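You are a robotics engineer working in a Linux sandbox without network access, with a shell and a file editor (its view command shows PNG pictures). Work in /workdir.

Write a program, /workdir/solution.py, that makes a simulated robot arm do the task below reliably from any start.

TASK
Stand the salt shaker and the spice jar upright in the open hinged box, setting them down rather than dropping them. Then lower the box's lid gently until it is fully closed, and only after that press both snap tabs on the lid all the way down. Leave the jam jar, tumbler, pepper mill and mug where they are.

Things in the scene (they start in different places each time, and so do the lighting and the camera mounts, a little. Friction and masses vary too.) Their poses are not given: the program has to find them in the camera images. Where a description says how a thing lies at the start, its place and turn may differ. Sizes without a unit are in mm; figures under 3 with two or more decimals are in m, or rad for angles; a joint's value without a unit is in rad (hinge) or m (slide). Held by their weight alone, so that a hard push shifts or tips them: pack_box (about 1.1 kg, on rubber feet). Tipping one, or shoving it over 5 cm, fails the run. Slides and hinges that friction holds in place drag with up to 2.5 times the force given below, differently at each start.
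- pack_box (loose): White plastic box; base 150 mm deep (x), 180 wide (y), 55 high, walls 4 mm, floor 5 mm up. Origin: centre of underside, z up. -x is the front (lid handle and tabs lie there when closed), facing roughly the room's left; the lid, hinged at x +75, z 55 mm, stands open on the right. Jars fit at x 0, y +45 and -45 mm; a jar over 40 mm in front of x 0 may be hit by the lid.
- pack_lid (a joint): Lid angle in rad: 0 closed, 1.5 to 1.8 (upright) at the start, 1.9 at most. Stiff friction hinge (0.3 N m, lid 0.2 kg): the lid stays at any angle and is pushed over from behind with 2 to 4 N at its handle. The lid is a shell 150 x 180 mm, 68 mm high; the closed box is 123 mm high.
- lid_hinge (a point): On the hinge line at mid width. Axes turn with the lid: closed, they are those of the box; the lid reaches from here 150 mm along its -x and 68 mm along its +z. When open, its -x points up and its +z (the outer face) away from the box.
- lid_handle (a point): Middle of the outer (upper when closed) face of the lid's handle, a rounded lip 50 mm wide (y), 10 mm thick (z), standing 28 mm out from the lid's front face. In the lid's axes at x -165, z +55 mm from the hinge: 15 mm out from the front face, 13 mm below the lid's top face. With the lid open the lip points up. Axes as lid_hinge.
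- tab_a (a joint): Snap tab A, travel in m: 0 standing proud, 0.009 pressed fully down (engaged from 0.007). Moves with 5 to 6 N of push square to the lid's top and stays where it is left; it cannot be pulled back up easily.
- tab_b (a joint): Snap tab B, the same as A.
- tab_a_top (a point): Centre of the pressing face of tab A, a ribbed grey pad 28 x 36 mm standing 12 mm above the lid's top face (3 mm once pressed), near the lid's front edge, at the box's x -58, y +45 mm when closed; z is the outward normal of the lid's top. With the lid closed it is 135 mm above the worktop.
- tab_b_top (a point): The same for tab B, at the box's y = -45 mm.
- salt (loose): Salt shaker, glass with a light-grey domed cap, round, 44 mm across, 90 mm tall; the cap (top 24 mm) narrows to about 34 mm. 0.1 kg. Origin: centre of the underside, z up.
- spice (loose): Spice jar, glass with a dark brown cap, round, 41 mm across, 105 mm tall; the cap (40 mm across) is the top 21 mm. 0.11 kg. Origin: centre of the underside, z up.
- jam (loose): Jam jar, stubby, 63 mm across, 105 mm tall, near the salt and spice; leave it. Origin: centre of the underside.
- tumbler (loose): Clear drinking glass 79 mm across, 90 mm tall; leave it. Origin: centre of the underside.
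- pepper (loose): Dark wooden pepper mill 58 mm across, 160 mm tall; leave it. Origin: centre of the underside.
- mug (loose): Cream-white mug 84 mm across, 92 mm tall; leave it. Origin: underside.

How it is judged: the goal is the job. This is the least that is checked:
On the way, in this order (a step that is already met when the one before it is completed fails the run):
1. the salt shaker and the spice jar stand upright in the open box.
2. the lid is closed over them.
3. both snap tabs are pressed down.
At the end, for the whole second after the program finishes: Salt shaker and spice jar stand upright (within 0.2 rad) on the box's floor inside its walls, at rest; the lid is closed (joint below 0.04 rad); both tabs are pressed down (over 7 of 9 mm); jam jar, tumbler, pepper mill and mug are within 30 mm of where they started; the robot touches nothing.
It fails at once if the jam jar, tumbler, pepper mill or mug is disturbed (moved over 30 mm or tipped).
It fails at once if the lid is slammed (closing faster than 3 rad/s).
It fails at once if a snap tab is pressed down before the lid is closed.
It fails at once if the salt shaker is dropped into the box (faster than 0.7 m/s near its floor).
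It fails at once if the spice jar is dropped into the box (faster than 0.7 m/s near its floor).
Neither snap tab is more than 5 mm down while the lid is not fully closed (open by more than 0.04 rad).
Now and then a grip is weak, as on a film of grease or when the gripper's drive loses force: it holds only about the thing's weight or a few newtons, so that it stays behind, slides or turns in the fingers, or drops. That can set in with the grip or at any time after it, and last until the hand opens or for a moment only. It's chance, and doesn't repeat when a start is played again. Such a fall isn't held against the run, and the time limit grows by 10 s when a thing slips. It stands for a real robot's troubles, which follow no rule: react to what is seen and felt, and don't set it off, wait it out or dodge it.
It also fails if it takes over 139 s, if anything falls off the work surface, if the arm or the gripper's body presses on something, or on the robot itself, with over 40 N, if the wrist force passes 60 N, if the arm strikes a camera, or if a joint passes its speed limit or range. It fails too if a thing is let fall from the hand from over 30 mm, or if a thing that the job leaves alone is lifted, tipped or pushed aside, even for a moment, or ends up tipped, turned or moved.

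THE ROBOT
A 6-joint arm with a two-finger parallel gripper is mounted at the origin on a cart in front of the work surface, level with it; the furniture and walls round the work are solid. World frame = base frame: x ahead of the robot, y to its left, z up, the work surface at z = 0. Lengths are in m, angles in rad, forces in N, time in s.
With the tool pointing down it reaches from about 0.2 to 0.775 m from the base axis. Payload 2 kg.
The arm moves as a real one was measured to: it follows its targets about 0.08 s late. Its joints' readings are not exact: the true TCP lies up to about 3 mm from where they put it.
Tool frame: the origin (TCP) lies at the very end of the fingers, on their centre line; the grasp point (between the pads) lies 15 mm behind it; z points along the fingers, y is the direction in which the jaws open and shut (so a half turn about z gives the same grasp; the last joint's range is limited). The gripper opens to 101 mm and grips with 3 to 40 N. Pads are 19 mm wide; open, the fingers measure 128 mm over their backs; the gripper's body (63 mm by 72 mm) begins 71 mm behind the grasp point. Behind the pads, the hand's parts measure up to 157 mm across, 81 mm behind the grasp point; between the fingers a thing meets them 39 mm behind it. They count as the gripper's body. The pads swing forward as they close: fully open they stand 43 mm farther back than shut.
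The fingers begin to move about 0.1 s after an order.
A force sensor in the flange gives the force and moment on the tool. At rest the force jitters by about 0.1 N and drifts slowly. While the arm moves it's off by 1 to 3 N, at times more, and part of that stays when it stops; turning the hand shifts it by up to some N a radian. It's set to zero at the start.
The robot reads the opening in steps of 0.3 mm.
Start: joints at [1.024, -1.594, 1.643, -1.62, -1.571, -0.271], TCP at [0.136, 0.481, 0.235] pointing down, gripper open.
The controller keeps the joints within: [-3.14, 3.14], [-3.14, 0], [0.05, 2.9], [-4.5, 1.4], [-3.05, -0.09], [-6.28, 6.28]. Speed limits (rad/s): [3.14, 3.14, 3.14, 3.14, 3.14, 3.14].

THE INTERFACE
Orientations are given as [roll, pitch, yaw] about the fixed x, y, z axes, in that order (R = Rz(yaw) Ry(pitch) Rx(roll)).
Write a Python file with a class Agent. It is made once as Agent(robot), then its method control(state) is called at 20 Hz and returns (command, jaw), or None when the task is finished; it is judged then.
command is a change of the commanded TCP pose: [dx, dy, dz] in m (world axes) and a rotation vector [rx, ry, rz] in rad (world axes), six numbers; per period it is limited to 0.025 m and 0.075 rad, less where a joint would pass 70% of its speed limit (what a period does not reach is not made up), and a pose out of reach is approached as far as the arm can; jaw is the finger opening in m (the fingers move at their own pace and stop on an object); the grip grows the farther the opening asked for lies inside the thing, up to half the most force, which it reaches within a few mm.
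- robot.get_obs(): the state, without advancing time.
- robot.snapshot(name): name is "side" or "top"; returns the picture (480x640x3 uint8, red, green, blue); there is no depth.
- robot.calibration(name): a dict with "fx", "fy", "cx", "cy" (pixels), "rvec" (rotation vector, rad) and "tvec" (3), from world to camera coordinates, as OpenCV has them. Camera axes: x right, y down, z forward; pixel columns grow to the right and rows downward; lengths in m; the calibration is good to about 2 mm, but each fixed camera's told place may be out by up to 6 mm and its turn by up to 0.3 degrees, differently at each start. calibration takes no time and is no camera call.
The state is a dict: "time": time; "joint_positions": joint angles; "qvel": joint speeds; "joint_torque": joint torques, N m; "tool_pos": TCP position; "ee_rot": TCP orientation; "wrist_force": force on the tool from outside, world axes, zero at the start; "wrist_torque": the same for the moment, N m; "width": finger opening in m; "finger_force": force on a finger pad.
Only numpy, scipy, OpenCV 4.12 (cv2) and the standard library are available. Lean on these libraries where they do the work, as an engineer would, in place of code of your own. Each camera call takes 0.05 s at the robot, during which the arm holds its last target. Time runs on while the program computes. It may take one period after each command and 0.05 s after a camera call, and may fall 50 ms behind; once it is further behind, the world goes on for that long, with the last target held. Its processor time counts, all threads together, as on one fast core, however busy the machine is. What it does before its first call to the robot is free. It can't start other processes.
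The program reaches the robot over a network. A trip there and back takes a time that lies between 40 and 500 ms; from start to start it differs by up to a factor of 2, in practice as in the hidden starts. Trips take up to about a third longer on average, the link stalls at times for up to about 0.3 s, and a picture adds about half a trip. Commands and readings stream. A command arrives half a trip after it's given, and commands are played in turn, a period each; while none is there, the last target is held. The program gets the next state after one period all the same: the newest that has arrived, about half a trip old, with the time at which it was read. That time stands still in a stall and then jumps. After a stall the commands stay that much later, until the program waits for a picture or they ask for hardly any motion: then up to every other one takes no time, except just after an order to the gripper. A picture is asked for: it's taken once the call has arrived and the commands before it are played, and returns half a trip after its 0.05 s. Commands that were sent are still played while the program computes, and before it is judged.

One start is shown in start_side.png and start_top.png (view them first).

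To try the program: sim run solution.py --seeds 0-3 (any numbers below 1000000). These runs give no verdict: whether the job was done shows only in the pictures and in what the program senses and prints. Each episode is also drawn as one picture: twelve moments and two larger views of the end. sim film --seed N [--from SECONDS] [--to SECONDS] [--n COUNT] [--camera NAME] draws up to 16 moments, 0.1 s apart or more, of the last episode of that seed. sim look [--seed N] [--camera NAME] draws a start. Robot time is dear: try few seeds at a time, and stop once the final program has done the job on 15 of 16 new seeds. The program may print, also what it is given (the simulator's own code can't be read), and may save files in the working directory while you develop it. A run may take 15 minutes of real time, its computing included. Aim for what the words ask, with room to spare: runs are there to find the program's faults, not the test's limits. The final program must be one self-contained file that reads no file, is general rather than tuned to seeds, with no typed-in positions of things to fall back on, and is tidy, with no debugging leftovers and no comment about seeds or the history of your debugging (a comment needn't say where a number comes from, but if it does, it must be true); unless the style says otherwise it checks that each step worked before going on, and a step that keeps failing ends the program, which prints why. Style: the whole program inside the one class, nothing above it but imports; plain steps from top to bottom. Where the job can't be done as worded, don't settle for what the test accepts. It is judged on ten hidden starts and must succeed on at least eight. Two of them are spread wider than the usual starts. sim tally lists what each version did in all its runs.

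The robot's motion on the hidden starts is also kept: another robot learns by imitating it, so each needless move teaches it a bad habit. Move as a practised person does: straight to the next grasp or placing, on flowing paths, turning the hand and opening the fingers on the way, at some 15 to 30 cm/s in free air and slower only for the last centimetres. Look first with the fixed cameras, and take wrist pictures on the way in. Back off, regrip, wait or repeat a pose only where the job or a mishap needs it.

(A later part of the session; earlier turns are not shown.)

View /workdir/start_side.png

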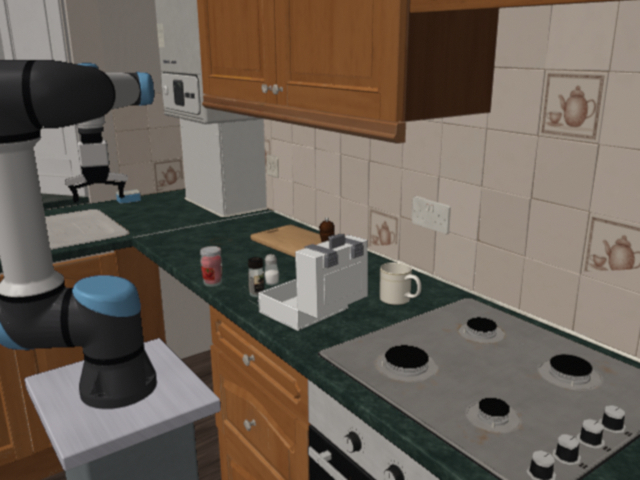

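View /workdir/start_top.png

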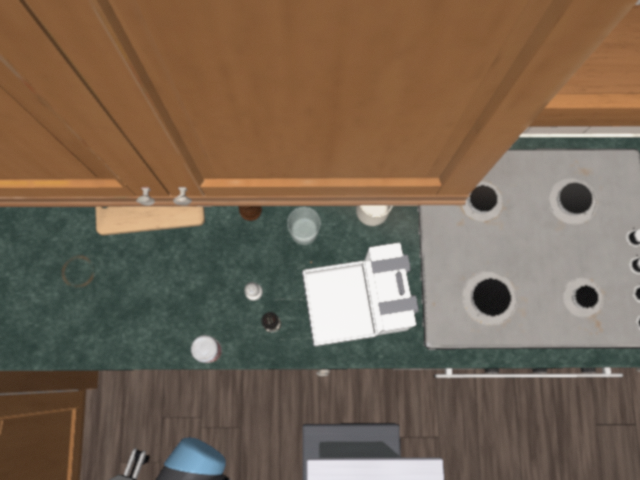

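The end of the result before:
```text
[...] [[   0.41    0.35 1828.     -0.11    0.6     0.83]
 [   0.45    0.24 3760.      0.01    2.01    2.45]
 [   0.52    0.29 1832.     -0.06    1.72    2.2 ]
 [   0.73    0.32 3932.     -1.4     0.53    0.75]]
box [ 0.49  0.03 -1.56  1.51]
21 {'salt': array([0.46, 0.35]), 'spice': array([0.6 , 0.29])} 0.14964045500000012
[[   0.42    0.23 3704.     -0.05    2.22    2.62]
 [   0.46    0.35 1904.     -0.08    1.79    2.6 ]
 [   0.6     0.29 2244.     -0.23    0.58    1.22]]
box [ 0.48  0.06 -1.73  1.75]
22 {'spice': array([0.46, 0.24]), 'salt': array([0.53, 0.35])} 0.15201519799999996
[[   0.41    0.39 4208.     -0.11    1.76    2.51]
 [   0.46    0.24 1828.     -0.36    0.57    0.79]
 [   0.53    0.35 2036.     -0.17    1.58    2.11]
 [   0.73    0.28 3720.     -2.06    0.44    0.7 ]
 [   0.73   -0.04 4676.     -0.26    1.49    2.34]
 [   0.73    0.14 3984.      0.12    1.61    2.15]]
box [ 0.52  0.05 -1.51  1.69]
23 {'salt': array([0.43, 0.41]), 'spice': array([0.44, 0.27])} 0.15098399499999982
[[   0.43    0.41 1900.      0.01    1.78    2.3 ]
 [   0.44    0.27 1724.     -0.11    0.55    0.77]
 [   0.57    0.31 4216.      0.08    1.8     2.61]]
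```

```bash
cd /workdir; mkdir -p logs; cat > wrap.txt <<'E'

import pickle, time, traceback
_Base = Agent
class _Rob:
    def __init__(s, r, a): s.r=r; s.a=a
    def snapshot(s, n):
        im=s.r.snapshot(n); s.a._pics.append((s.a.state['time'],n,im,s.r.calibration(n))); return im
    def __getattr__(s,k): return getattr(s.r,k)
class Agent(_Base):
    def __init__(s, robot):
        s._pics=[]; s._log=[]; s._f='logs/r_%d.pkl'%time.time_ns()
        _Base.__init__(s,_Rob(robot,s))
    def control(s, st):
        out=_Base.control(s,st)
        g=s.script; names=[]
        while g is not None and getattr(g,'gi_frame',None): names.append(g.gi_code.co_name); g=g.gi_yieldfrom
        s._log.append((dict(st),s.pose.copy(),s.jaw,'/'.join(names[1:])))
        if out is None:
            s.robot.snapshot('top'); s.robot.snapshot('side')
            pickle.dump(dict(log=s._log,pics=s._pics,box=getattr(s,'box',None),cams=getattr(s,'cams',None)),open(s._f,'wb')); print('LOG',s._f)
        elif len(s._log)%100==0: pickle.dump(dict(log=s._log),open(s._f,'wb'))
        return out
E
cat > dev.sh <<'E'
cat solution.py wrap.txt > dev.py; sim run dev.py --seeds $1 | tee -a runs.txt
E
cat > show.py <<'E'
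import pickle,sys,glob,numpy as np
np.set_printoptions(precision=1,suppress=True,linewidth=220,floatmode='fixed')
f=sorted(glob.glob('logs/r_*'))[int(sys.argv[1])]
L=pickle.load(open(f,'rb'))['log']
for i,(s,p,j,n) in enumerate(L):
    if float(sys.argv[2])<=s['time']<=float(sys.argv[3]) and i%int(sys.argv[4])==0:
        print('%d %.2f'%(i,s['time']),p[:3]*1e3,s['tool_pos']*1e3,'F',s['wrist_force'],'j%.0f w%.1f f%.1f'%(j*1e3,s['width']*1e3,s['finger_force']),n[:14])
E
sh dev.sh 4; ls pics
```

```text
seed 4: ran (31.83 s, 0.2 s of it while the program computed)
  peaks (forces smoothed over 0.04 s; joint_speed as a share of its limit): {'wrist_N': 49.86, 'joint_speed': 0.31}
  printed:
    box [ 4.86626501e-01  1.18728328e-03 -1.74164428e+00  1.57497232e+00]
    salt [0.45012874 0.24853793] 0.3000000000000014 0.0 0.034364000000000006 17.10425642847121
    placed [-6.11564562  1.78381753 22.01156293] 0.03408
    spice [0.56551052 0.3646348 ] 1.3 0.03276269109928595 0.040328 18.627950339578092
    placed [-3.5647342   0.33530758 11.58251031] 0.040044
    lid [1.98769889 7.62742831 7.2592733 ] [0.50027041 0.07795863 0.12781078]
    tab [-13.98004774  10.60885718  46.93576697] [0.54198237 0.05189583 0.12619025]
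    tab [-13.94475946  10.6498978   46.81705645] [0.54198237 0.05189583 0.12619025]
    LOG logs/r_1799227725274084760.pkl
seed 4 drawn, picture: /workdir/pics/film_25_4.png
1 run
film_25_4.png
look_1.png
look_2.png
m_side.png
m_top.png
z.png
z2.png
```

View /workdir/pics/film_25_4.png

```bash
cd /workdir; python3 show.py -1 2 32 2
```

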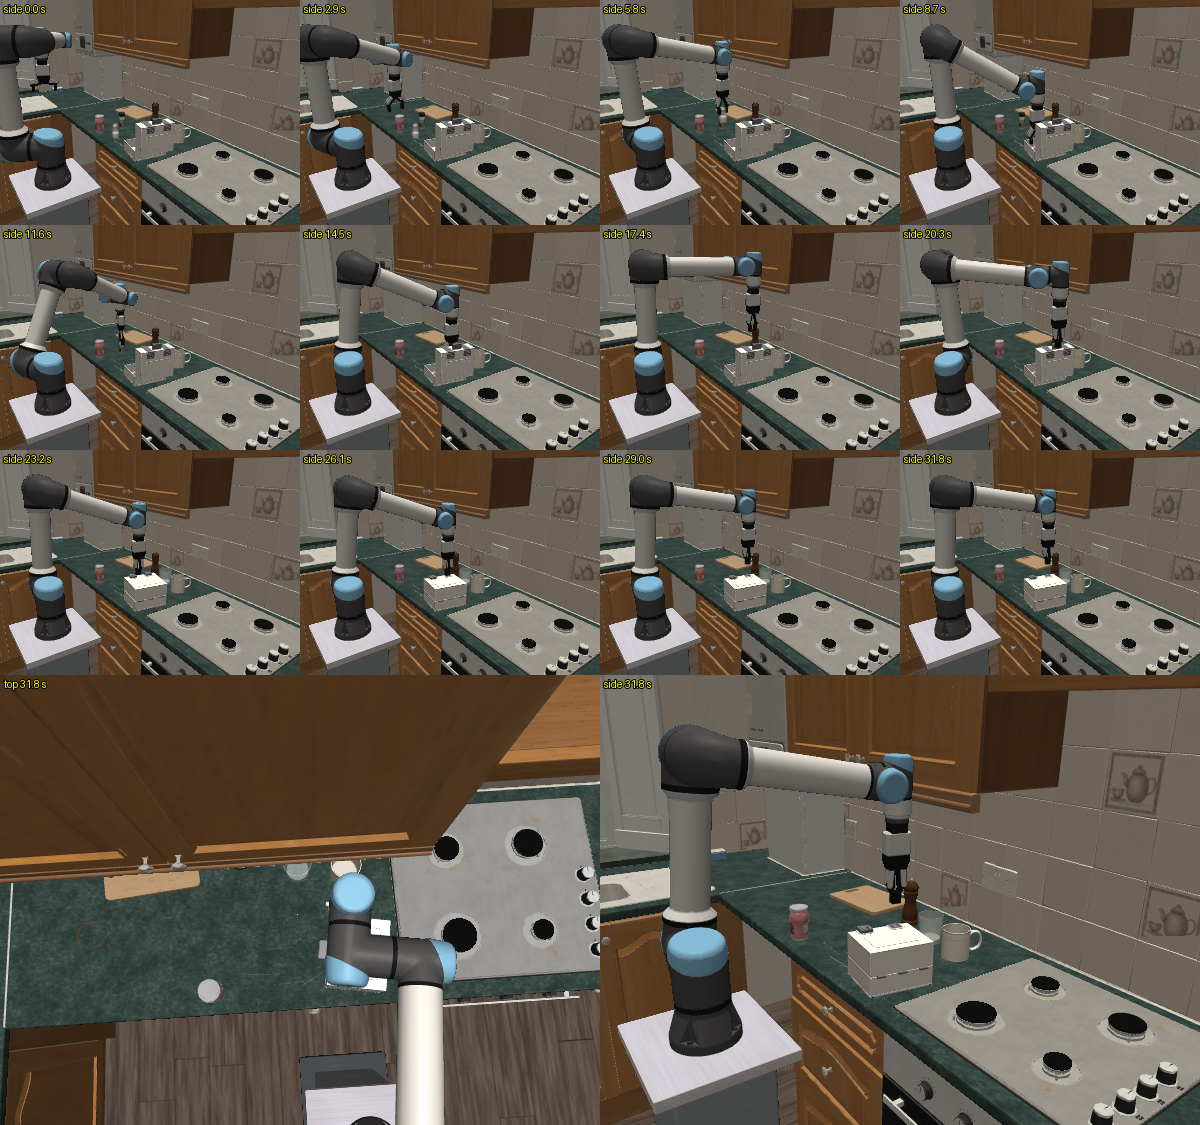

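```text
18 2.08 [309.3 352.8 173.8] [208.4 427.8 209.5] F [0.7 0.2 0.8] j75 w75.0 f0.0 pick/move
20 2.19 [330.9 336.8 166.1] [230.3 411.6 201.8] F [-0.0 -0.0  0.6] j75 w75.0 f0.0 pick/move
22 2.29 [352.6 320.8 158.5] [250.6 396.4 194.5] F [ 0.1  0.7 -0.3] j75 w75.0 f0.0 pick/move
24 2.36 [374.2 304.8 150.8] [263.0 387.4 190.3] F [ 0.6 -0.5  0.1] j75 w75.0 f0.0 pick/move
26 2.46 [395.9 288.7 143.2] [282.8 372.6 183.1] F [ 1.6 -1.0 -0.1] j75 w75.0 f0.0 pick/move
28 2.56 [417.5 272.7 135.5] [300.7 359.5 176.9] F [ 0.5 -0.6 -0.2] j75 w75.0 f0.0 pick/move
30 2.69 [437.0 258.2 126.7] [320.7 344.4 169.6] F [-1.3  1.5  1.1] j75 w75.0 f0.0 pick/move
32 2.79 [447.9 250.2 112.9] [338.4 331.6 163.7] F [-0.1 -0.1  0.1] j75 w75.0 f0.0 pick/move
34 2.81 [450.1 248.5  94.1] [341.9 329.0 162.4] F [ 0.4 -0.2  0.5] j75 w75.0 f0.0 pick/move
36 2.87 [450.1 248.5  75.3] [354.4 319.7 157.9] F [ 0.6 -0.4 -0.4] j75 w75.0 f0.0 pick/move
38 3.09 [450.1 248.5  61.3] [403.1 283.6 140.7] F [ 0.5 -1.0 -1.1] j75 w75.0 f0.0 pick/move
40 3.13 [450.1 248.5  53.2] [412.1 276.9 137.5] F [1.0 1.0 1.2] j75 w75.0 f0.0 pick/move
42 3.23 [450.1 248.5  49.6] [432.3 262.0 129.0] F [ 2.9 -1.1 -0.2] j75 w75.0 f0.0 pick/move
44 3.37 [450.1 248.5  49.0] [447.9 250.4 111.1] F [ 3.6 -0.6  1.6] j75 w75.0 f0.0 pick/move
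46 3.45 [450.1 248.5  49.0] [450.1 248.7  95.7] F [ 3.5 -1.5  0.8] j20 w75.0 f0.0 pick/wait
48 3.55 [450.1 248.5  49.0] [450.1 248.5  77.1] F [ 1.8 -0.9 -0.2] j20 w75.0 f0.0 pick/wait
50 3.67 [450.1 248.5  49.0] [449.9 248.5  59.9] F [ 1.0 -0.7 -1.1] j20 w75.0 f0.0 pick/wait
52 3.74 [450.1 248.5  49.0] [449.9 248.5  54.5] F [ 1.7 -0.7  0.0] j20 w75.0 f0.0 pick/wait
54 3.81 [450.1 248.5  49.0] [450.0 248.5  51.2] F [ 1.4 -1.1  0.1] j20 w75.0 f0.0 pick/wait
56 3.97 [450.1 248.5  49.0] [450.1 248.5  49.0] F [ 1.7 -0.6  0.1] j20 w75.0 f0.0 pick/wait
58 3.97 [450.1 248.5  49.0] [450.1 248.5  49.0] F [ 1.7 -0.6  0.1] j20 w75.0 f0.0 pick/wait
60 4.18 [450.1 248.5  49.0] [450.1 248.5  49.0] F [ 1.6 -0.6  0.2] j20 w50.8 f0.0 pick/wait
62 4.26 [450.1 248.5  49.0] [450.1 248.5  49.0] F [ 1.6 -0.6  0.1] j20 w41.5 f0.0 pick/wait
64 4.36 [450.1 248.5  49.5] [450.3 248.6  49.3] F [ 0.2 -1.2  5.7] j20 w34.4 f17.1 place/move
66 4.48 [450.1 248.5  57.0] [450.3 248.6  49.3] F [ 0.4 -1.2  5.4] j20 w34.4 f17.2 place/move
68 4.55 [450.1 248.5  77.5] [450.3 248.6  49.3] F [ 0.6 -1.0  5.5] j20 w34.4 f17.2 place/move
70 4.65 [450.1 248.5 105.0] [450.3 248.6  49.3] F [ 0.5 -0.9  5.4] j20 w34.4 f17.2 place/move
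72 4.78 [450.1 248.5 133.0] [450.3 248.6  49.3] F [ 0.7 -1.2  5.1] j20 w34.4 f17.2 place/move
74 4.83 [450.1 246.4 158.9] [450.3 248.6  49.3] F [ 0.9 -1.0  4.8] j20 w34.4 f17.2 place/move
76 4.88 [449.9 234.3 174.7] [450.2 248.6  49.4] F [ 2.1 -0.6  0.2] j20 w34.1 f17.9 place/move
78 4.97 [449.4 210.4 178.9] [449.7 248.4  53.2] F [ 1.5 -0.8 -3.0] j20 w34.1 f18.2 place/move
80 5.16 [449.0 182.5 179.0] [449.9 248.5  88.6] F [ 2.0 -0.3 -2.4] j20 w34.1 f18.2 place/move
82 5.26 [448.5 154.6 179.0] [450.2 248.6 116.4] F [ 2.9 -1.6 -1.3] j20 w34.1 f18.2 place/move
84 5.36 [448.0 126.6 179.0] [450.3 248.0 143.9] F [ 0.8  0.7 -1.2] j20 w34.1 f18.2 place/move
86 5.46 [447.5  98.6 179.0] [450.4 242.0 166.1] F [ 1.4  0.0 -0.2] j20 w34.1 f18.1 place/move
88 5.58 [447.0  70.6 179.0] [449.9 218.7 177.8] F [2.3 1.7 0.4] j20 w34.1 f18.3 place/move
90 5.62 [446.5  43.0 178.7] [449.7 210.1 178.6] F [ 1.9  0.6 -0.4] j20 w34.1 f18.3 place/move
92 5.72 [446.1  21.7 173.9] [449.1 182.6 179.0] F [ 1.6 -1.0  0.5] j20 w34.1 f18.3 place/move
94 5.88 [445.9  13.2 160.0] [448.2 135.9 179.0] F [-0.3 -0.9 -1.3] j20 w34.1 f18.3 place/move
96 5.93 [445.9  12.3 140.6] [448.0 121.9 179.0] F [ 0.6 -0.6 -1.7] j20 w34.1 f18.3 place/move
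98 6.03 [445.9  12.3 120.6] [447.5  93.9 179.0] F [ 1.3 -0.8 -1.7] j20 w34.1 f18.3 place/move
100 6.08 [445.9  12.3 100.6] [447.2  80.4 178.9] F [ 0.6 -4.1 -0.4] j20 w34.1 f18.3 place/move
102 6.17 [445.9  12.3  81.7] [446.9  64.2 179.0] F [ 0.7  1.6 -2.0] j20 w34.1 f18.1 place/move
104 6.37 [445.9  12.3  68.4] [446.4  20.5 171.5] F [-0.2 -1.2  0.5] j20 w34.1 f18.1 place/move
106 6.46 [445.9  12.3  62.3] [446.2  13.5 158.1] F [ 0.1 -1.2 -0.9] j20 w34.1 f18.1 place/move
108 6.57 [445.9  12.3  59.2] [446.0  12.2 137.3] F [ 1.0  0.8 -0.4] j20 w34.1 f18.1 place/move
110 6.64 [445.9  12.3  56.2] [446.0  12.2 122.3] F [ 0.5 -0.3 -0.6] j20 w34.1 f18.1 place/move
112 6.78 [445.9  12.3  53.6] [445.9  12.3  94.1] F [ 0.2 -0.0 -2.0] j20 w34.1 f18.1 place/move
114 6.87 [445.9  12.3  52.2] [445.8  12.3  79.4] F [ 0.7 -0.0 -2.2] j20 w34.1 f18.1 place/move
116 6.92 [445.9  12.3  52.0] [445.6  12.3  71.4] F [ 1.0  0.5 -1.1] j20 w34.1 f18.1 place/move
118 7.08 [445.9  12.3  52.0] [445.7  12.3  61.2] F [ 0.7 -0.1 -1.1] j20 w34.1 f18.1 place/settle/w
120 7.18 [445.9  12.3  52.0] [445.8  12.3  58.1] F [ 1.3 -0.1 -0.7] j20 w34.1 f18.1 place/settle/w
122 7.22 [445.9  12.3  52.0] [445.8  12.3  57.1] F [ 0.7 -0.3 -0.7] j20 w34.1 f18.1 place/settle/w
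124 7.32 [445.9  12.3  52.0] [445.8  12.3  54.4] F [ 1.0 -0.1 -0.3] j20 w34.1 f18.1 place/settle/w
126 7.47 [445.9  12.3  52.0] [446.3  12.2  52.9] F [-5.5  1.9 22.1] j20 w34.1 f20.0 place/settle/w
128 7.56 [445.9  12.3  52.0] [446.4  12.2  52.9] F [-6.2  2.0 22.4] j20 w34.1 f20.0 place/settle/w
130 7.67 [445.9  12.3  52.0] [446.4  12.2  52.9] F [-6.2  1.9 22.1] j20 w34.1 f20.0 place/settle/w
132 7.78 [445.9  12.3  52.0] [446.4  12.2  52.9] F [-6.5  1.8 21.8] j20 w34.1 f20.0 place/settle/w
134 7.88 [445.9  12.3  52.0] [446.4  12.2  52.9] F [-5.9  1.7 22.0] j52 w34.1 f20.0 place/wait
136 7.98 [445.9  12.3  52.0] [446.4  12.2  52.9] F [-6.0  2.2 22.0] j52 w34.1 f20.0 place/wait
138 8.08 [445.9  12.3  52.0] [446.4  12.2  52.9] F [-6.1  1.9 22.0] j52 w34.1 f20.0 place/wait
140 8.18 [445.9  12.3  52.0] [446.4  12.2  52.9] F [-6.1  2.0 21.9] j52 w34.1 f20.0 place/wait
142 8.29 [445.9  12.3  52.0] [446.4  12.2  52.9] F [-6.3  1.8 21.9] j52 w34.1 f20.0 place/wait
144 8.39 [445.9  12.3  54.8] [446.0  12.3  52.2] F [ 0.5  0.4 -0.1] j52 w43.5 f0.0 pick/move
146 8.48 [445.9  12.3  68.8] [445.9  12.3  52.0] F [0.4 0.1 0.1] j52 w52.0 f0.0 pick/move
148 8.58 [445.9  12.3  94.0] [445.9  12.3  52.0] F [0.7 0.2 0.1] j52 w52.0 f0.0 pick/move
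150 8.66 [446.1  12.8 121.5] [445.9  12.3  52.0] F [0.7 0.1 0.1] j52 w52.0 f0.0 pick/move
152 8.79 [448.5  19.9 141.7] [445.9  12.3  52.0] F [ 0.7 -0.0 -0.0] j52 w52.0 f0.0 pick/move
154 8.89 [454.9  39.3 148.5] [445.8  12.3  52.6] F [ 0.7  0.3 -0.2] j75 w52.0 f0.0 pick/move
156 8.97 [463.7  65.4 148.0] [445.6  12.3  56.3] F [ 1.7  0.1 -1.8] j75 w52.0 f0.0 pick/move
158 9.07 [472.5  91.9 147.1] [445.5  12.4  73.0] F [ 0.4 -0.3 -0.7] j75 w52.0 f0.0 pick/move
160 9.18 [481.4 118.4 146.1] [445.9  12.3  98.5] F [-0.3  0.2  0.4] j75 w52.0 f0.0 pick/move
162 9.28 [490.3 145.0 145.1] [447.0  14.2 126.8] F [ 1.2 -1.7  0.1] j75 w52.0 f0.0 pick/move
164 9.37 [499.1 171.5 144.1] [449.8  22.0 141.8] F [ 0.5 -1.7  1.8] j75 w52.0 f0.0 pick/move
166 9.45 [508.0 198.1 143.1] [455.1  37.7 147.9] F [ 0.8 -1.4  1.2] j75 w59.4 f0.0 pick/move
168 9.57 [516.9 224.6 142.2] [465.4  69.5 148.1] F [ 1.2 -1.1  1.8] j75 w74.4 f0.0 pick/move
170 9.68 [525.7 251.1 141.2] [474.1  96.1 147.0] F [ 1.5 -1.6  1.2] j75 w75.0 f0.0 pick/move
172 9.68 [534.6 277.7 140.2] [474.1  96.1 147.0] F [ 1.5 -1.6  1.2] j75 w75.0 f0.0 pick/move
174 9.77 [543.5 304.2 139.2] [482.3 120.4 146.1] F [ 1.0 -1.2  1.1] j75 w75.0 f0.0 pick/move
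176 9.96 [552.3 330.6 138.1] [499.2 171.3 144.2] F [ 1.4 -3.3  0.4] j75 w75.0 f0.0 pick/move
178 10.07 [559.7 352.6 133.9] [509.6 202.3 143.1] F [ 1.2 -2.1 -0.2] j75 w75.0 f0.0 pick/move
180 10.15 [563.7 363.2 121.6] [516.2 222.2 142.3] F [ 1.7 -1.7  0.1] j75 w75.0 f0.0 pick/move
182 10.23 [564.9 364.8 103.0] [523.6 244.3 141.5] F [3.0 0.6 0.0] j75 w75.0 f0.0 pick/move
184 10.38 [565.4 364.7  85.0] [536.2 281.9 140.1] F [ 2.8 -1.2 -1.7] j75 w75.0 f0.0 pick/move
186 10.48 [565.9 364.5  72.2] [545.8 310.7 139.1] F [ 2.9 -1.2 -1.1] j75 w75.0 f0.0 pick/move
188 10.58 [566.1 364.5  65.1] [554.4 336.2 137.4] F [ 4.3 -1.0 -0.7] j75 w75.0 f0.0 pick/move
190 10.62 [566.2 364.5  62.4] [557.5 345.5 135.7] F [ 3.8 -0.9  0.6] j75 w75.0 f0.0 pick/move
192 10.72 [566.2 364.5  62.0] [562.7 360.2 126.2] F [3.7 0.0 0.4] j75 w75.0 f0.0 pick/move
194 10.84 [566.2 364.5  62.0] [564.8 364.7 106.2] F [ 4.3 -0.9  0.4] j20 w75.0 f0.0 pick/wait
196 10.93 [566.2 364.5  62.0] [565.2 364.7  90.8] F [ 4.5 -0.5 -0.9] j20 w75.0 f0.0 pick/wait
198 11.03 [566.2 364.5  62.0] [565.6 364.5  76.2] F [ 4.4 -0.2  0.4] j20 w75.0 f0.0 pick/wait
200 11.18 [566.2 364.5  62.0] [566.0 364.4  64.3] F [ 4.5 -1.0 -0.0] j20 w75.0 f0.0 pick/wait
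202 11.24 [566.2 364.5  62.0] [566.0 364.4  62.7] F [ 3.6 -0.5  0.2] j20 w75.0 f0.0 pick/wait
204 11.34 [566.2 364.5  62.0] [566.1 364.4  62.0] F [ 4.0 -0.3  0.5] j20 w74.4 f0.0 pick/wait
206 11.48 [566.2 364.5  62.0] [566.2 364.4  62.0] F [ 4.3 -0.1  0.2] j20 w57.4 f0.0 pick/wait
208 11.58 [566.2 364.5  62.0] [566.2 364.4  62.0] F [ 3.9 -3.4  0.7] j20 w44.6 f0.3 pick/wait
210 11.68 [566.2 364.5  64.8] [566.3 364.5  62.2] F [ 4.0 -0.6  2.4] j20 w40.3 f19.0 place/move
212 11.78 [566.2 364.5  78.8] [566.3 364.5  62.2] F [ 4.1 -0.7  2.0] j20 w40.3 f19.0 place/move
214 11.88 [566.2 364.5 104.0] [566.3 364.5  62.2] F [ 4.0 -0.5  2.2] j20 w40.3 f19.0 place/move
216 11.98 [566.2 364.5 132.0] [566.3 364.5  62.2] F [ 4.1 -0.7  2.3] j20 w40.3 f19.0 place/move
218 12.07 [566.1 364.1 159.6] [566.2 364.4  62.3] F [ 4.5 -0.2 -1.0] j20 w40.0 f19.0 place/move
220 12.18 [565.5 358.0 181.5] [565.8 364.3  65.5] F [ 4.2 -0.0 -2.5] j20 w40.0 f19.1 place/move
222 12.26 [563.6 339.4 190.9] [565.7 364.2  75.9] F [ 4.7  0.6 -3.3] j20 w40.0 f19.1 place/move
224 12.30 [560.9 312.7 192.0] [565.7 364.3  84.5] F [ 3.2 -0.9 -3.6] j20 w40.0 f19.1 place/move
226 12.47 [558.0 284.9 192.0] [566.2 364.5 129.4] F [ 3.9 -0.7 -1.0] j20 w40.0 f19.1 place/move
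228 12.59 [555.2 257.0 192.0] [566.3 363.4 163.1] F [5.0 1.3 0.2] j20 w40.0 f19.1 place/move
230 12.68 [552.3 229.2 192.0] [565.7 358.0 179.3] F [ 4.9  2.0 -0.4] j20 w40.0 f19.1 place/move
232 12.78 [549.5 201.3 192.0] [564.2 342.4 189.7] F [ 4.1  0.9 -0.0] j20 w40.0 f19.1 place/move
234 12.86 [546.6 173.4 192.0] [562.1 323.9 191.7] F [ 3.8  1.2 -0.9] j20 w40.0 f19.1 place/move
236 12.97 [543.8 145.6 192.0] [559.0 294.2 191.9] F [ 3.7 -0.3 -0.3] j20 w40.0 f19.1 place/move
238 13.07 [540.9 117.7 192.0] [556.2 266.3 191.9] F [ 3.6  0.0 -0.9] j20 w40.0 f19.1 place/move
240 13.15 [538.1  89.9 192.0] [553.8 243.1 191.9] F [ 3.3 -1.4 -2.1] j20 w40.0 f19.1 place/move
242 13.25 [535.2  62.0 192.0] [551.0 215.2 191.9] F [ 2.8  0.1 -1.5] j20 w40.0 f19.1 place/move
244 13.38 [532.4  34.4 191.9] [547.2 178.1 191.9] F [ 1.2  1.0 -1.4] j20 w40.0 f19.1 place/move
246 13.47 [530.0  10.9 188.7] [544.5 152.6 191.9] F [ 2.4 -0.4 -0.6] j20 w40.0 f19.1 place/move
248 13.57 [528.8  -0.7 177.1] [541.7 124.7 191.9] F [ 1.1  0.4 -1.8] j20 w40.0 f19.1 place/move
250 13.67 [528.6  -2.7 158.5] [539.1  99.2 191.9] F [ 0.5  0.8 -0.2] j20 w40.0 f19.1 place/move
252 13.79 [528.6  -2.7 138.5] [535.5  64.4 191.9] F [ 0.7 -1.3 -1.4] j20 w40.0 f19.1 place/move
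254 13.89 [528.6  -2.7 118.5] [532.8  36.9 191.7] F [ 1.7  0.2 -1.3] j20 w40.0 f19.1 place/move
256 13.98 [528.6  -2.7  98.9] [530.6  15.1 189.1] F [0.4 0.1 1.3] j20 w40.0 f19.1 place/move
258 14.08 [528.6  -2.7  83.6] [529.3   1.2 179.0] F [ 1.6  0.3 -0.1] j20 w40.0 f19.1 place/move
260 14.18 [528.6  -2.7  76.2] [528.8  -2.6 161.6] F [ 0.8 -0.4 -0.1] j20 w40.0 f19.1 place/move
262 14.25 [528.6  -2.7  72.9] [528.7  -2.8 148.4] F [ 0.9 -0.6 -1.2] j20 w40.0 f19.1 place/move
264 14.35 [528.6  -2.7  69.9] [528.6  -2.7 128.4] F [-0.1  0.2 -1.0] j20 w40.0 f19.1 place/move
266 14.37 [528.6  -2.7  67.2] [528.6  -2.7 125.1] F [ 0.6 -0.3 -0.4] j20 w40.0 f19.1 place/move
268 14.47 [528.6  -2.7  65.5] [528.6  -2.7 105.3] F [ 0.0 -1.5  0.1] j20 w40.0 f19.1 place/move
270 14.60 [528.6  -2.7  65.0] [528.3  -2.6  84.1] F [ 0.3 -0.7 -1.5] j20 w40.0 f19.1 place/move
272 14.78 [528.6  -2.7  65.0] [528.4  -2.7  73.6] F [ 0.7 -0.7 -0.6] j20 w40.0 f19.1 place/settle/w
274 14.88 [528.6  -2.7  65.0] [528.5  -2.7  70.6] F [ 0.8  0.0 -1.2] j20 w40.0 f19.1 place/settle/w
276 14.97 [528.6  -2.7  65.0] [528.5  -2.7  67.7] F [ 0.9 -0.3 -1.1] j20 w40.0 f19.1 place/settle/w
278 15.03 [528.6  -2.7  65.0] [528.4  -2.7  66.4] F [ 0.5 -0.2 -1.1] j20 w40.0 f19.1 place/settle/w
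280 15.13 [528.6  -2.7  65.0] [528.6  -2.7  65.6] F [-3.6  0.4 12.1] j20 w40.0 f20.3 place/settle/w
282 15.28 [528.6  -2.7  65.0] [528.8  -2.8  65.6] F [-3.5  0.3 11.9] j20 w40.0 f20.3 place/settle/w
284 15.35 [528.6  -2.7  65.0] [528.8  -2.8  65.6] F [-3.5 -0.0 11.5] j20 w40.0 f20.3 place/settle/w
286 15.45 [528.6  -2.7  65.0] [528.8  -2.8  65.6] F [-3.6  0.4 11.7] j20 w40.0 f20.3 place/settle/w
288 15.57 [528.6  -2.7  65.0] [528.8  -2.8  65.6] F [-3.6  0.3 11.6] j58 w40.0 f20.3 place/wait
290 15.65 [528.6  -2.7  65.0] [528.8  -2.8  65.6] F [-3.5  0.4 11.5] j58 w40.0 f20.3 place/wait
292 15.75 [528.6  -2.7  65.0] [528.8  -2.8  65.6] F [-3.7  0.7 11.8] j58 w40.0 f20.3 place/wait
294 15.88 [528.6  -2.7  65.0] [528.8  -2.8  65.6] F [-3.7  0.0 11.7] j58 w40.0 f20.3 place/wait
296 15.98 [528.6  -2.7  65.0] [528.8  -2.8  65.6] F [-3.5  0.4 11.6] j58 w40.0 f20.3 place/wait
298 16.08 [528.6  -2.7  65.5] [528.8  -2.7  65.5] F [ 0.2 -0.5  0.4] j58 w42.3 f0.0 close_lid/move
300 16.19 [528.6  -2.7  73.0] [528.6  -2.7  65.1] F [ 0.1 -0.4  0.5] j58 w55.7 f0.0 close_lid/move
302 16.25 [528.6  -2.7  93.5] [528.6  -2.7  65.0] F [-0.1 -0.3  0.3] j58 w57.9 f0.0 close_lid/move
304 16.35 [528.6  -2.7 121.0] [528.6  -2.7  65.0] F [ 0.0 -0.5  0.2] j58 w57.9 f0.0 close_lid/move
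306 16.46 [528.6  -2.7 149.0] [528.6  -2.7  65.0] F [-0.1 -0.4  0.1] j58 w57.9 f0.0 close_lid/move
308 16.55 [528.6  -2.7 177.0] [528.5  -2.7  65.1] F [-0.0 -0.5  0.1] j0 w57.9 f0.0 close_lid/move
310 16.62 [528.6  -2.7 205.0] [528.4  -2.7  66.3] F [ 1.1 -0.7 -0.9] j0 w57.9 f0.0 close_lid/move
312 16.74 [528.5  -2.9 232.8] [528.2  -2.6  77.8] F [ 0.7 -0.3 -2.4] j0 w57.9 f0.0 close_lid/move
314 16.84 [526.6  -6.9 256.4] [528.4  -2.7 100.2] F [-0.6  0.6 -0.6] j0 w57.9 f0.0 close_lid/move
316 16.87 [519.9 -21.8 268.0] [528.5  -2.7 106.9] F [ 0.3  0.9 -0.6] j0 w57.9 f0.0 close_lid/move
318 16.97 [509.1 -45.5 270.0] [528.7  -2.7 134.9] F [0.3 0.1 0.3] j0 w57.9 f0.0 close_lid/move
320 17.16 [497.5 -70.9 270.0] [528.8  -2.7 188.6] F [0.3 0.4 0.0] j0 w44.6 f0.0 close_lid/move
322 17.29 [485.8 -96.4 270.0] [528.7  -2.9 225.8] F [-0.2  0.0  0.7] j0 w27.5 f0.0 close_lid/move
324 17.39 [ 474.3 -121.6  269.8] [527.4  -6.0 250.6] F [1.4 0.6 1.5] j0 w15.1 f0.0 close_lid/move
326 17.48 [ 465.0 -142.2  266.9] [522.7 -16.6 264.7] F [1.9 1.4 0.8] j0 w3.4 f0.0 close_lid/move
328 17.58 [ 460.7 -151.6  257.5] [513.0 -37.5 269.6] F [0.9 1.7 0.5] j0 w0.0 f0.0 close_lid/move
330 17.69 [ 460.0 -153.0  243.3] [500.5 -64.6 270.0] F [1.5 1.0 0.3] j0 w-0.0 f0.0 close_lid/move
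332 17.79 [ 460.0 -153.0  228.8] [488.9 -90.1 270.0] F [1.4 0.9 0.9] j0 w-0.0 f0.0 close_lid/move
334 17.88 [ 460.0 -153.0  218.3] [ 479.3 -111.2  270.0] F [-0.2 -0.0 -0.6] j0 w-0.0 f0.0 close_lid/move
336 17.96 [ 460.0 -153.0  214.6] [ 470.4 -130.7  269.0] F [0.7 0.1 0.1] j0 w-0.0 f0.0 close_lid/move
338 18.06 [ 460.0 -152.9  214.4] [ 463.2 -146.7  263.4] F [ 0.4 -1.1  1.7] j0 w-0.0 f0.0 close_lid/move
340 19.48 [ 460.3 -151.4  215.0] [ 460.0 -153.0  214.4] F [ 0.4 -0.3  0.3] j0 w-0.0 f0.0 close_lid/move
342 19.57 [ 461.0 -147.3  216.5] [ 460.0 -153.0  214.4] F [ 0.1 -0.1  0.5] j0 w-0.0 f0.0 close_lid/move
344 19.68 [ 461.9 -141.9  218.5] [ 460.0 -153.0  214.4] F [ 0.2 -0.3  0.3] j0 w-0.0 f0.0 close_lid/move
346 19.77 [ 462.9 -136.3  220.5] [ 460.0 -153.0  214.4] F [-0.0  0.0  0.5] j0 w-0.0 f0.0 close_lid/move
348 19.87 [ 464.1 -129.6  222.7] [ 460.0 -152.9  214.4] F [ 0.2 -0.4  0.3] j0 w-0.0 f0.0 close_lid/move
350 19.97 [ 465.8 -119.6  225.3] [ 460.2 -151.6  214.9] F [ 0.1 -0.3  0.1] j0 w-0.0 f0.0 close_lid/move
352 20.06 [ 468.0 -106.6  227.6] [ 460.8 -148.4  216.0] F [ 0.7 -1.1  0.0] j0 w-0.0 f0.0 close_lid/move
354 20.14 [470.4 -93.0 229.0] [ 461.5 -144.2  217.6] F [0.7 0.4 0.2] j0 w-0.0 f0.0 close_lid/move
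356 20.21 [472.8 -79.2 229.4] [ 462.2 -140.5  219.0] F [ 0.6 -0.3  0.5] j0 w-0.0 f0.0 close_lid/move
358 20.30 [475.1 -65.5 228.6] [ 462.7 -137.2  220.4] F [-0.1 -4.7 -1.4] j0 w-0.0 f2.0 close_lid/move
360 20.36 [477.5 -51.8 226.7] [ 463.0 -135.6  220.9] F [-0.1 -5.5 -1.8] j0 w-0.0 f2.1 close_lid/move
362 20.54 [479.8 -38.4 223.7] [ 465.5 -120.9  225.0] F [-0.4 -5.7 -1.7] j0 w-0.0 f2.0 close_lid/move
364 20.64 [482.1 -25.2 219.6] [ 467.7 -108.3  227.3] F [-0.9 -4.3 -1.2] j0 w-0.0 f1.9 close_lid/move
366 20.74 [484.3 -12.4 214.4] [470.1 -94.7 228.8] F [-1.2 -4.9 -1.5] j0 w-0.0 f1.8 close_lid/move
368 20.85 [486.4  -0.1 208.2] [472.7 -79.8 229.2] F [-1.2 -5.4 -1.3] j0 w-0.0 f1.7 close_lid/move
370 20.97 [488.4  11.7 201.1] [475.4 -63.7 228.2] F [-0.2 -4.6 -1.4] j0 w-0.0 f1.5 close_lid/move
372 21.07 [490.4  23.0 193.0] [477.8 -50.1 226.1] F [-0.7 -4.4 -0.6] j0 w-0.0 f1.5 close_lid/move
374 21.17 [492.2  33.5 184.0] [480.1 -36.8 222.9] F [-1.2 -4.4 -0.7] j0 w-0.0 f1.4 close_lid/move
376 21.27 [493.9  43.3 174.2] [482.5 -22.6 218.2] F [-1.2 -3.6 -0.2] j0 w-0.0 f1.3 close_lid/move
378 21.38 [495.4  52.3 163.7] [484.8  -9.9 212.9] F [-0.4 -4.4  0.8] j0 w-0.0 f1.3 close_lid/move
380 21.45 [496.9  60.4 152.4] [486.4  -0.7 208.1] F [-0.5 -3.8  0.4] j0 w-0.0 f1.3 close_lid/move
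382 21.56 [498.0  67.3 141.5] [488.6  12.1 200.4] F [-1.3 -3.3  1.2] j0 w-0.0 f1.2 close_lid/move
384 21.66 [498.8  71.8 134.2] [490.5  23.3 192.3] F [-0.1 -3.2  1.0] j0 w-0.0 f1.2 close_lid/move
386 21.74 [499.2  74.2 130.7] [492.1  32.2 184.9] F [-1.3 -0.9  3.0] j0 w0.0 f1.8 close_lid/move
388 21.84 [499.5  76.1 128.4] [494.1  42.4 175.4] F [-1.0  2.1  6.4] j0 w0.0 f2.5 close_lid/move
390 21.98 [499.7  77.0 127.2] [496.4  55.1 161.6] F [-0.3  8.0 12.8] j0 w0.0 f5.7 close_lid/sett
392 22.07 [499.7  77.0 127.2] [497.7  62.9 151.5] F [ 0.5 13.0 13.7] j0 w0.0 f7.7 close_lid/sett
394 22.17 [499.7  77.0 127.2] [498.9  69.8 141.3] F [ 2.2 15.6 12.2] j0 w0.0 f8.2 close_lid/sett
396 22.25 [499.7  77.0 127.2] [499.4  73.4 135.5] F [ 2.5 14.5 10.7] j0 w0.0 f7.5 close_lid/sett
398 22.38 [499.7  77.0 127.2] [500.0  76.3 130.8] F [ 3.2 10.1  8.9] j0 w0.0 f5.6 close_lid/sett
400 22.48 [499.7  77.0 127.2] [500.2  77.7 128.4] F [2.3 8.4 7.2] j0 w0.0 f4.4 close_lid/sett
402 22.57 [499.7  77.0 127.2] [500.3  78.0 127.8] F [2.1 7.6 7.4] j0 w0.0 f4.2 close_lid/sett
404 22.64 [499.7  77.0 127.2] [500.3  78.0 127.8] F [1.8 7.6 7.3] j0 w0.0 f4.2 close_lid/sett
406 22.74 [499.7  77.0 127.5] [500.3  78.0 127.8] F [2.0 7.6 7.3] j0 w0.0 f4.2 press_tab/move
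408 22.88 [499.7  77.0 131.5] [500.3  78.0 127.8] F [1.9 7.6 7.4] j0 w0.0 f4.2 press_tab/move
410 22.95 [500.6  76.4 141.4] [500.3  78.0 127.8] F [2.0 7.7 7.1] j0 w0.0 f4.2 press_tab/move
412 23.04 [506.1  72.9 149.6] [500.3  78.0 127.8] F [1.9 7.7 7.2] j0 w0.0 f4.2 press_tab/move
414 23.11 [516.8  66.1 151.9] [500.3  78.0 127.8] F [2.1 7.7 7.2] j0 w0.0 f4.2 press_tab/move
416 23.17 [528.9  58.3 151.7] [500.3  78.0 127.8] F [1.8 7.7 7.1] j0 w0.0 f4.2 press_tab/move
418 23.38 [537.6  52.7 149.2] [499.5  77.5 130.7] F [ 1.1  2.9 -4.8] j0 w-0.0 f1.7 press_tab/move
420 23.48 [540.6  50.8 143.6] [500.3  76.6 138.6] F [-0.0 -0.2 -0.3] j0 w-0.0 f0.0 press_tab/move
422 23.57 [540.8  50.7 138.7] [504.8  73.9 147.7] F [-0.1  0.1 -0.5] j0 w-0.0 f0.0 press_tab/move
424 23.65 [540.8  50.7 136.4] [511.5  69.7 151.2] F [-0.6  0.1  0.0] j0 w-0.0 f0.0 press_tab/move
426 23.75 [540.8  50.7 135.2] [523.0  62.2 152.0] F [0.3 0.5 0.5] j0 w-0.0 f0.0 press_tab/move
428 23.85 [540.8  50.7 134.0] [533.6  55.4 150.7] F [ 1.2 -0.1  0.9] j0 w-0.0 f0.0 press_tab/move
430 23.98 [540.8  50.7 132.8] [540.0  51.2 145.1] F [ 0.4 -0.6 -0.3] j0 w-0.0 f0.0 press_tab/move
432 24.07 [540.8  50.7 131.6] [540.9  51.6 140.2] F [-0.1  7.5  7.5] j0 w0.0 f3.6 press_tab/move
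434 24.18 [540.8  50.7 130.4] [541.2  51.7 137.5] F [0.8 7.6 7.7] j0 w0.0 f3.6 press_tab/move
436 24.22 [540.8  50.7 129.2] [541.2  51.7 136.8] F [0.7 7.9 8.0] j0 w0.0 f3.8 press_tab/move
438 24.32 [540.8  50.7 128.0] [541.3  51.8 135.8] F [-0.9  8.5 12.3] j0 w0.0 f5.8 press_tab/move
440 24.46 [540.8  50.7 126.8] [541.3  51.8 134.2] F [-0.7  8.6 11.8] j0 w0.0 f5.8 press_tab/move
442 24.57 [540.8  50.7 125.6] [541.3  51.8 132.8] F [-1.2  8.6 11.9] j0 w0.0 f5.8 press_tab/move
444 24.68 [540.8  50.7 124.4] [541.3  51.8 131.6] F [-0.6  8.9 12.0] j0 w0.0 f5.8 press_tab/move
446 24.77 [540.8  50.7 123.5] [541.3  51.8 130.5] F [-0.3  8.4 12.2] j0 w0.0 f5.8 press_tab/move
448 24.86 [540.8  50.7 123.1] [541.3  51.8 129.4] F [-1.1  8.2 12.2] j0 w0.0 f5.8 press_tab/move
450 24.96 [540.8  50.7 123.0] [541.3  51.8 128.2] F [-1.3  8.2 11.5] j0 w0.0 f5.8 press_tab/move
452 25.02 [540.8  50.7 123.0] [541.3  51.8 127.4] F [-0.7  8.1 12.0] j0 w0.0 f5.8 press_tab/sett
454 25.12 [540.8  50.7 123.0] [541.6  51.8 126.8] F [-5.9  9.4 27.8] j0 w0.0 f13.7 press_tab/sett
456 25.24 [540.8  50.7 123.0] [541.8  51.8 126.4] F [-11.1  10.3  40.6] j0 w0.0 f20.1 press_tab/sett
458 25.34 [540.8  50.7 123.0] [541.9  51.9 126.2] F [-13.5  10.6  45.8] j0 w0.0 f22.9 press_tab/sett
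460 25.44 [540.8  50.7 123.0] [542.0  51.9 126.2] F [-13.9  10.5  46.9] j0 w0.0 f23.3 press_tab/sett
462 25.57 [540.8  50.7 123.0] [542.0  51.9 126.2] F [-13.9  10.5  46.9] j0 w0.0 f23.3 press_tab/sett
464 25.67 [540.8  50.7 123.0] [542.0  51.9 126.2] F [-13.7  10.5  47.0] j0 w0.0 f23.3 press_tab/sett
466 25.77 [540.8  50.7 123.0] [542.0  51.9 126.2] F [-13.9  10.6  46.7] j0 w0.0 f23.3 press_tab/sett
468 25.86 [540.8  50.7 123.0] [542.0  51.9 126.2] F [-14.0  10.6  46.9] j0 w0.0 f23.3 press_tab/sett
470 25.98 [540.8  50.7 123.0] [542.0  51.9 126.2] F [-14.0  10.6  47.0] j0 w0.0 f23.3 press_tab/sett
472 26.07 [540.8  50.7 123.0] [542.0  51.9 126.2] F [-14.1  10.8  46.7] j0 w0.0 f23.3 press_tab/sett
474 26.18 [540.8  50.7 123.0] [542.0  51.9 126.2] F [-14.0  10.5  47.0] j0 w0.0 f23.3 press_tab/sett
476 26.25 [540.8  50.7 123.0] [542.0  51.9 126.2] F [-13.8  10.9  46.8] j0 w0.0 f23.3 press_tab/sett
478 26.35 [540.8  50.7 123.0] [542.0  51.9 126.2] F [-13.8  10.7  46.8] j0 w0.0 f23.3 press_tab/sett
480 26.48 [540.8  50.7 123.0] [542.0  51.9 126.2] F [-13.9  10.7  46.8] j0 w0.0 f23.3 press_tab/sett
482 26.58 [540.8  50.7 123.0] [542.0  51.9 126.2] F [-13.7  10.7  46.7] j0 w0.0 f23.3 press_tab/sett
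484 26.68 [540.8  50.7 125.8] [542.0  51.9 126.2] F [-13.8  10.8  46.9] j0 w0.0 f23.3 move
486 26.77 [540.8  50.7 139.8] [542.0  51.9 126.2] F [-13.9  10.7  47.0] j0 w0.0 f23.3 move
488 26.86 [540.8  50.7 164.5] [542.0  51.9 126.2] F [-13.7  10.4  47.0] j0 w0.0 f23.3 move
490 26.93 [540.8  50.7 185.0] [542.0  51.9 126.2] F [-14.1  10.7  46.9] j0 w0.0 f23.3 move
492 27.04 [540.8  50.7 192.5] [542.0  51.9 126.2] F [-13.5  10.6  45.4] j0 w0.0 f22.6 move
494 27.14 [540.8  50.7 193.0] [541.5  51.8 127.0] F [-4.2  9.0 16.3] j0 w0.0 f8.2 move
496 27.22 [540.8  50.7 193.0] [540.6  51.0 130.4] F [ 0.7  0.5 -1.7] j0 w-0.0 f0.0 settle/wait
498 27.32 [540.8  50.7 193.0] [540.5  50.8 147.8] F [ 1.0  0.3 -1.7] j0 w-0.0 f0.0 settle/wait
500 27.43 [540.8  50.7 193.0] [541.1  50.7 175.3] F [ 1.0 -0.2 -0.1] j0 w-0.0 f0.0 settle/wait
502 27.52 [540.8  50.7 193.0] [541.3  50.6 188.0] F [ 0.3 -0.1  1.5] j0 w-0.0 f0.0 settle/wait
504 27.62 [540.8  50.7 193.0] [541.1  50.7 192.8] F [ 0.2 -0.3 -0.2] j0 w-0.0 f0.0 settle/wait
506 27.73 [540.8  50.7 193.0] [540.9  50.7 193.1] F [ 0.4 -0.4 -0.2] j0 w-0.0 f0.0 settle/wait
508 27.86 [540.8  50.7 193.0] [540.8  50.7 193.0] F [ 0.5 -0.0 -0.5] j0 w-0.0 f0.0 settle/wait
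510 27.98 [540.8  50.7 193.0] [540.8  50.7 193.0] F [ 0.4 -0.0 -0.6] j0 w-0.0 f0.0 settle/wait
```

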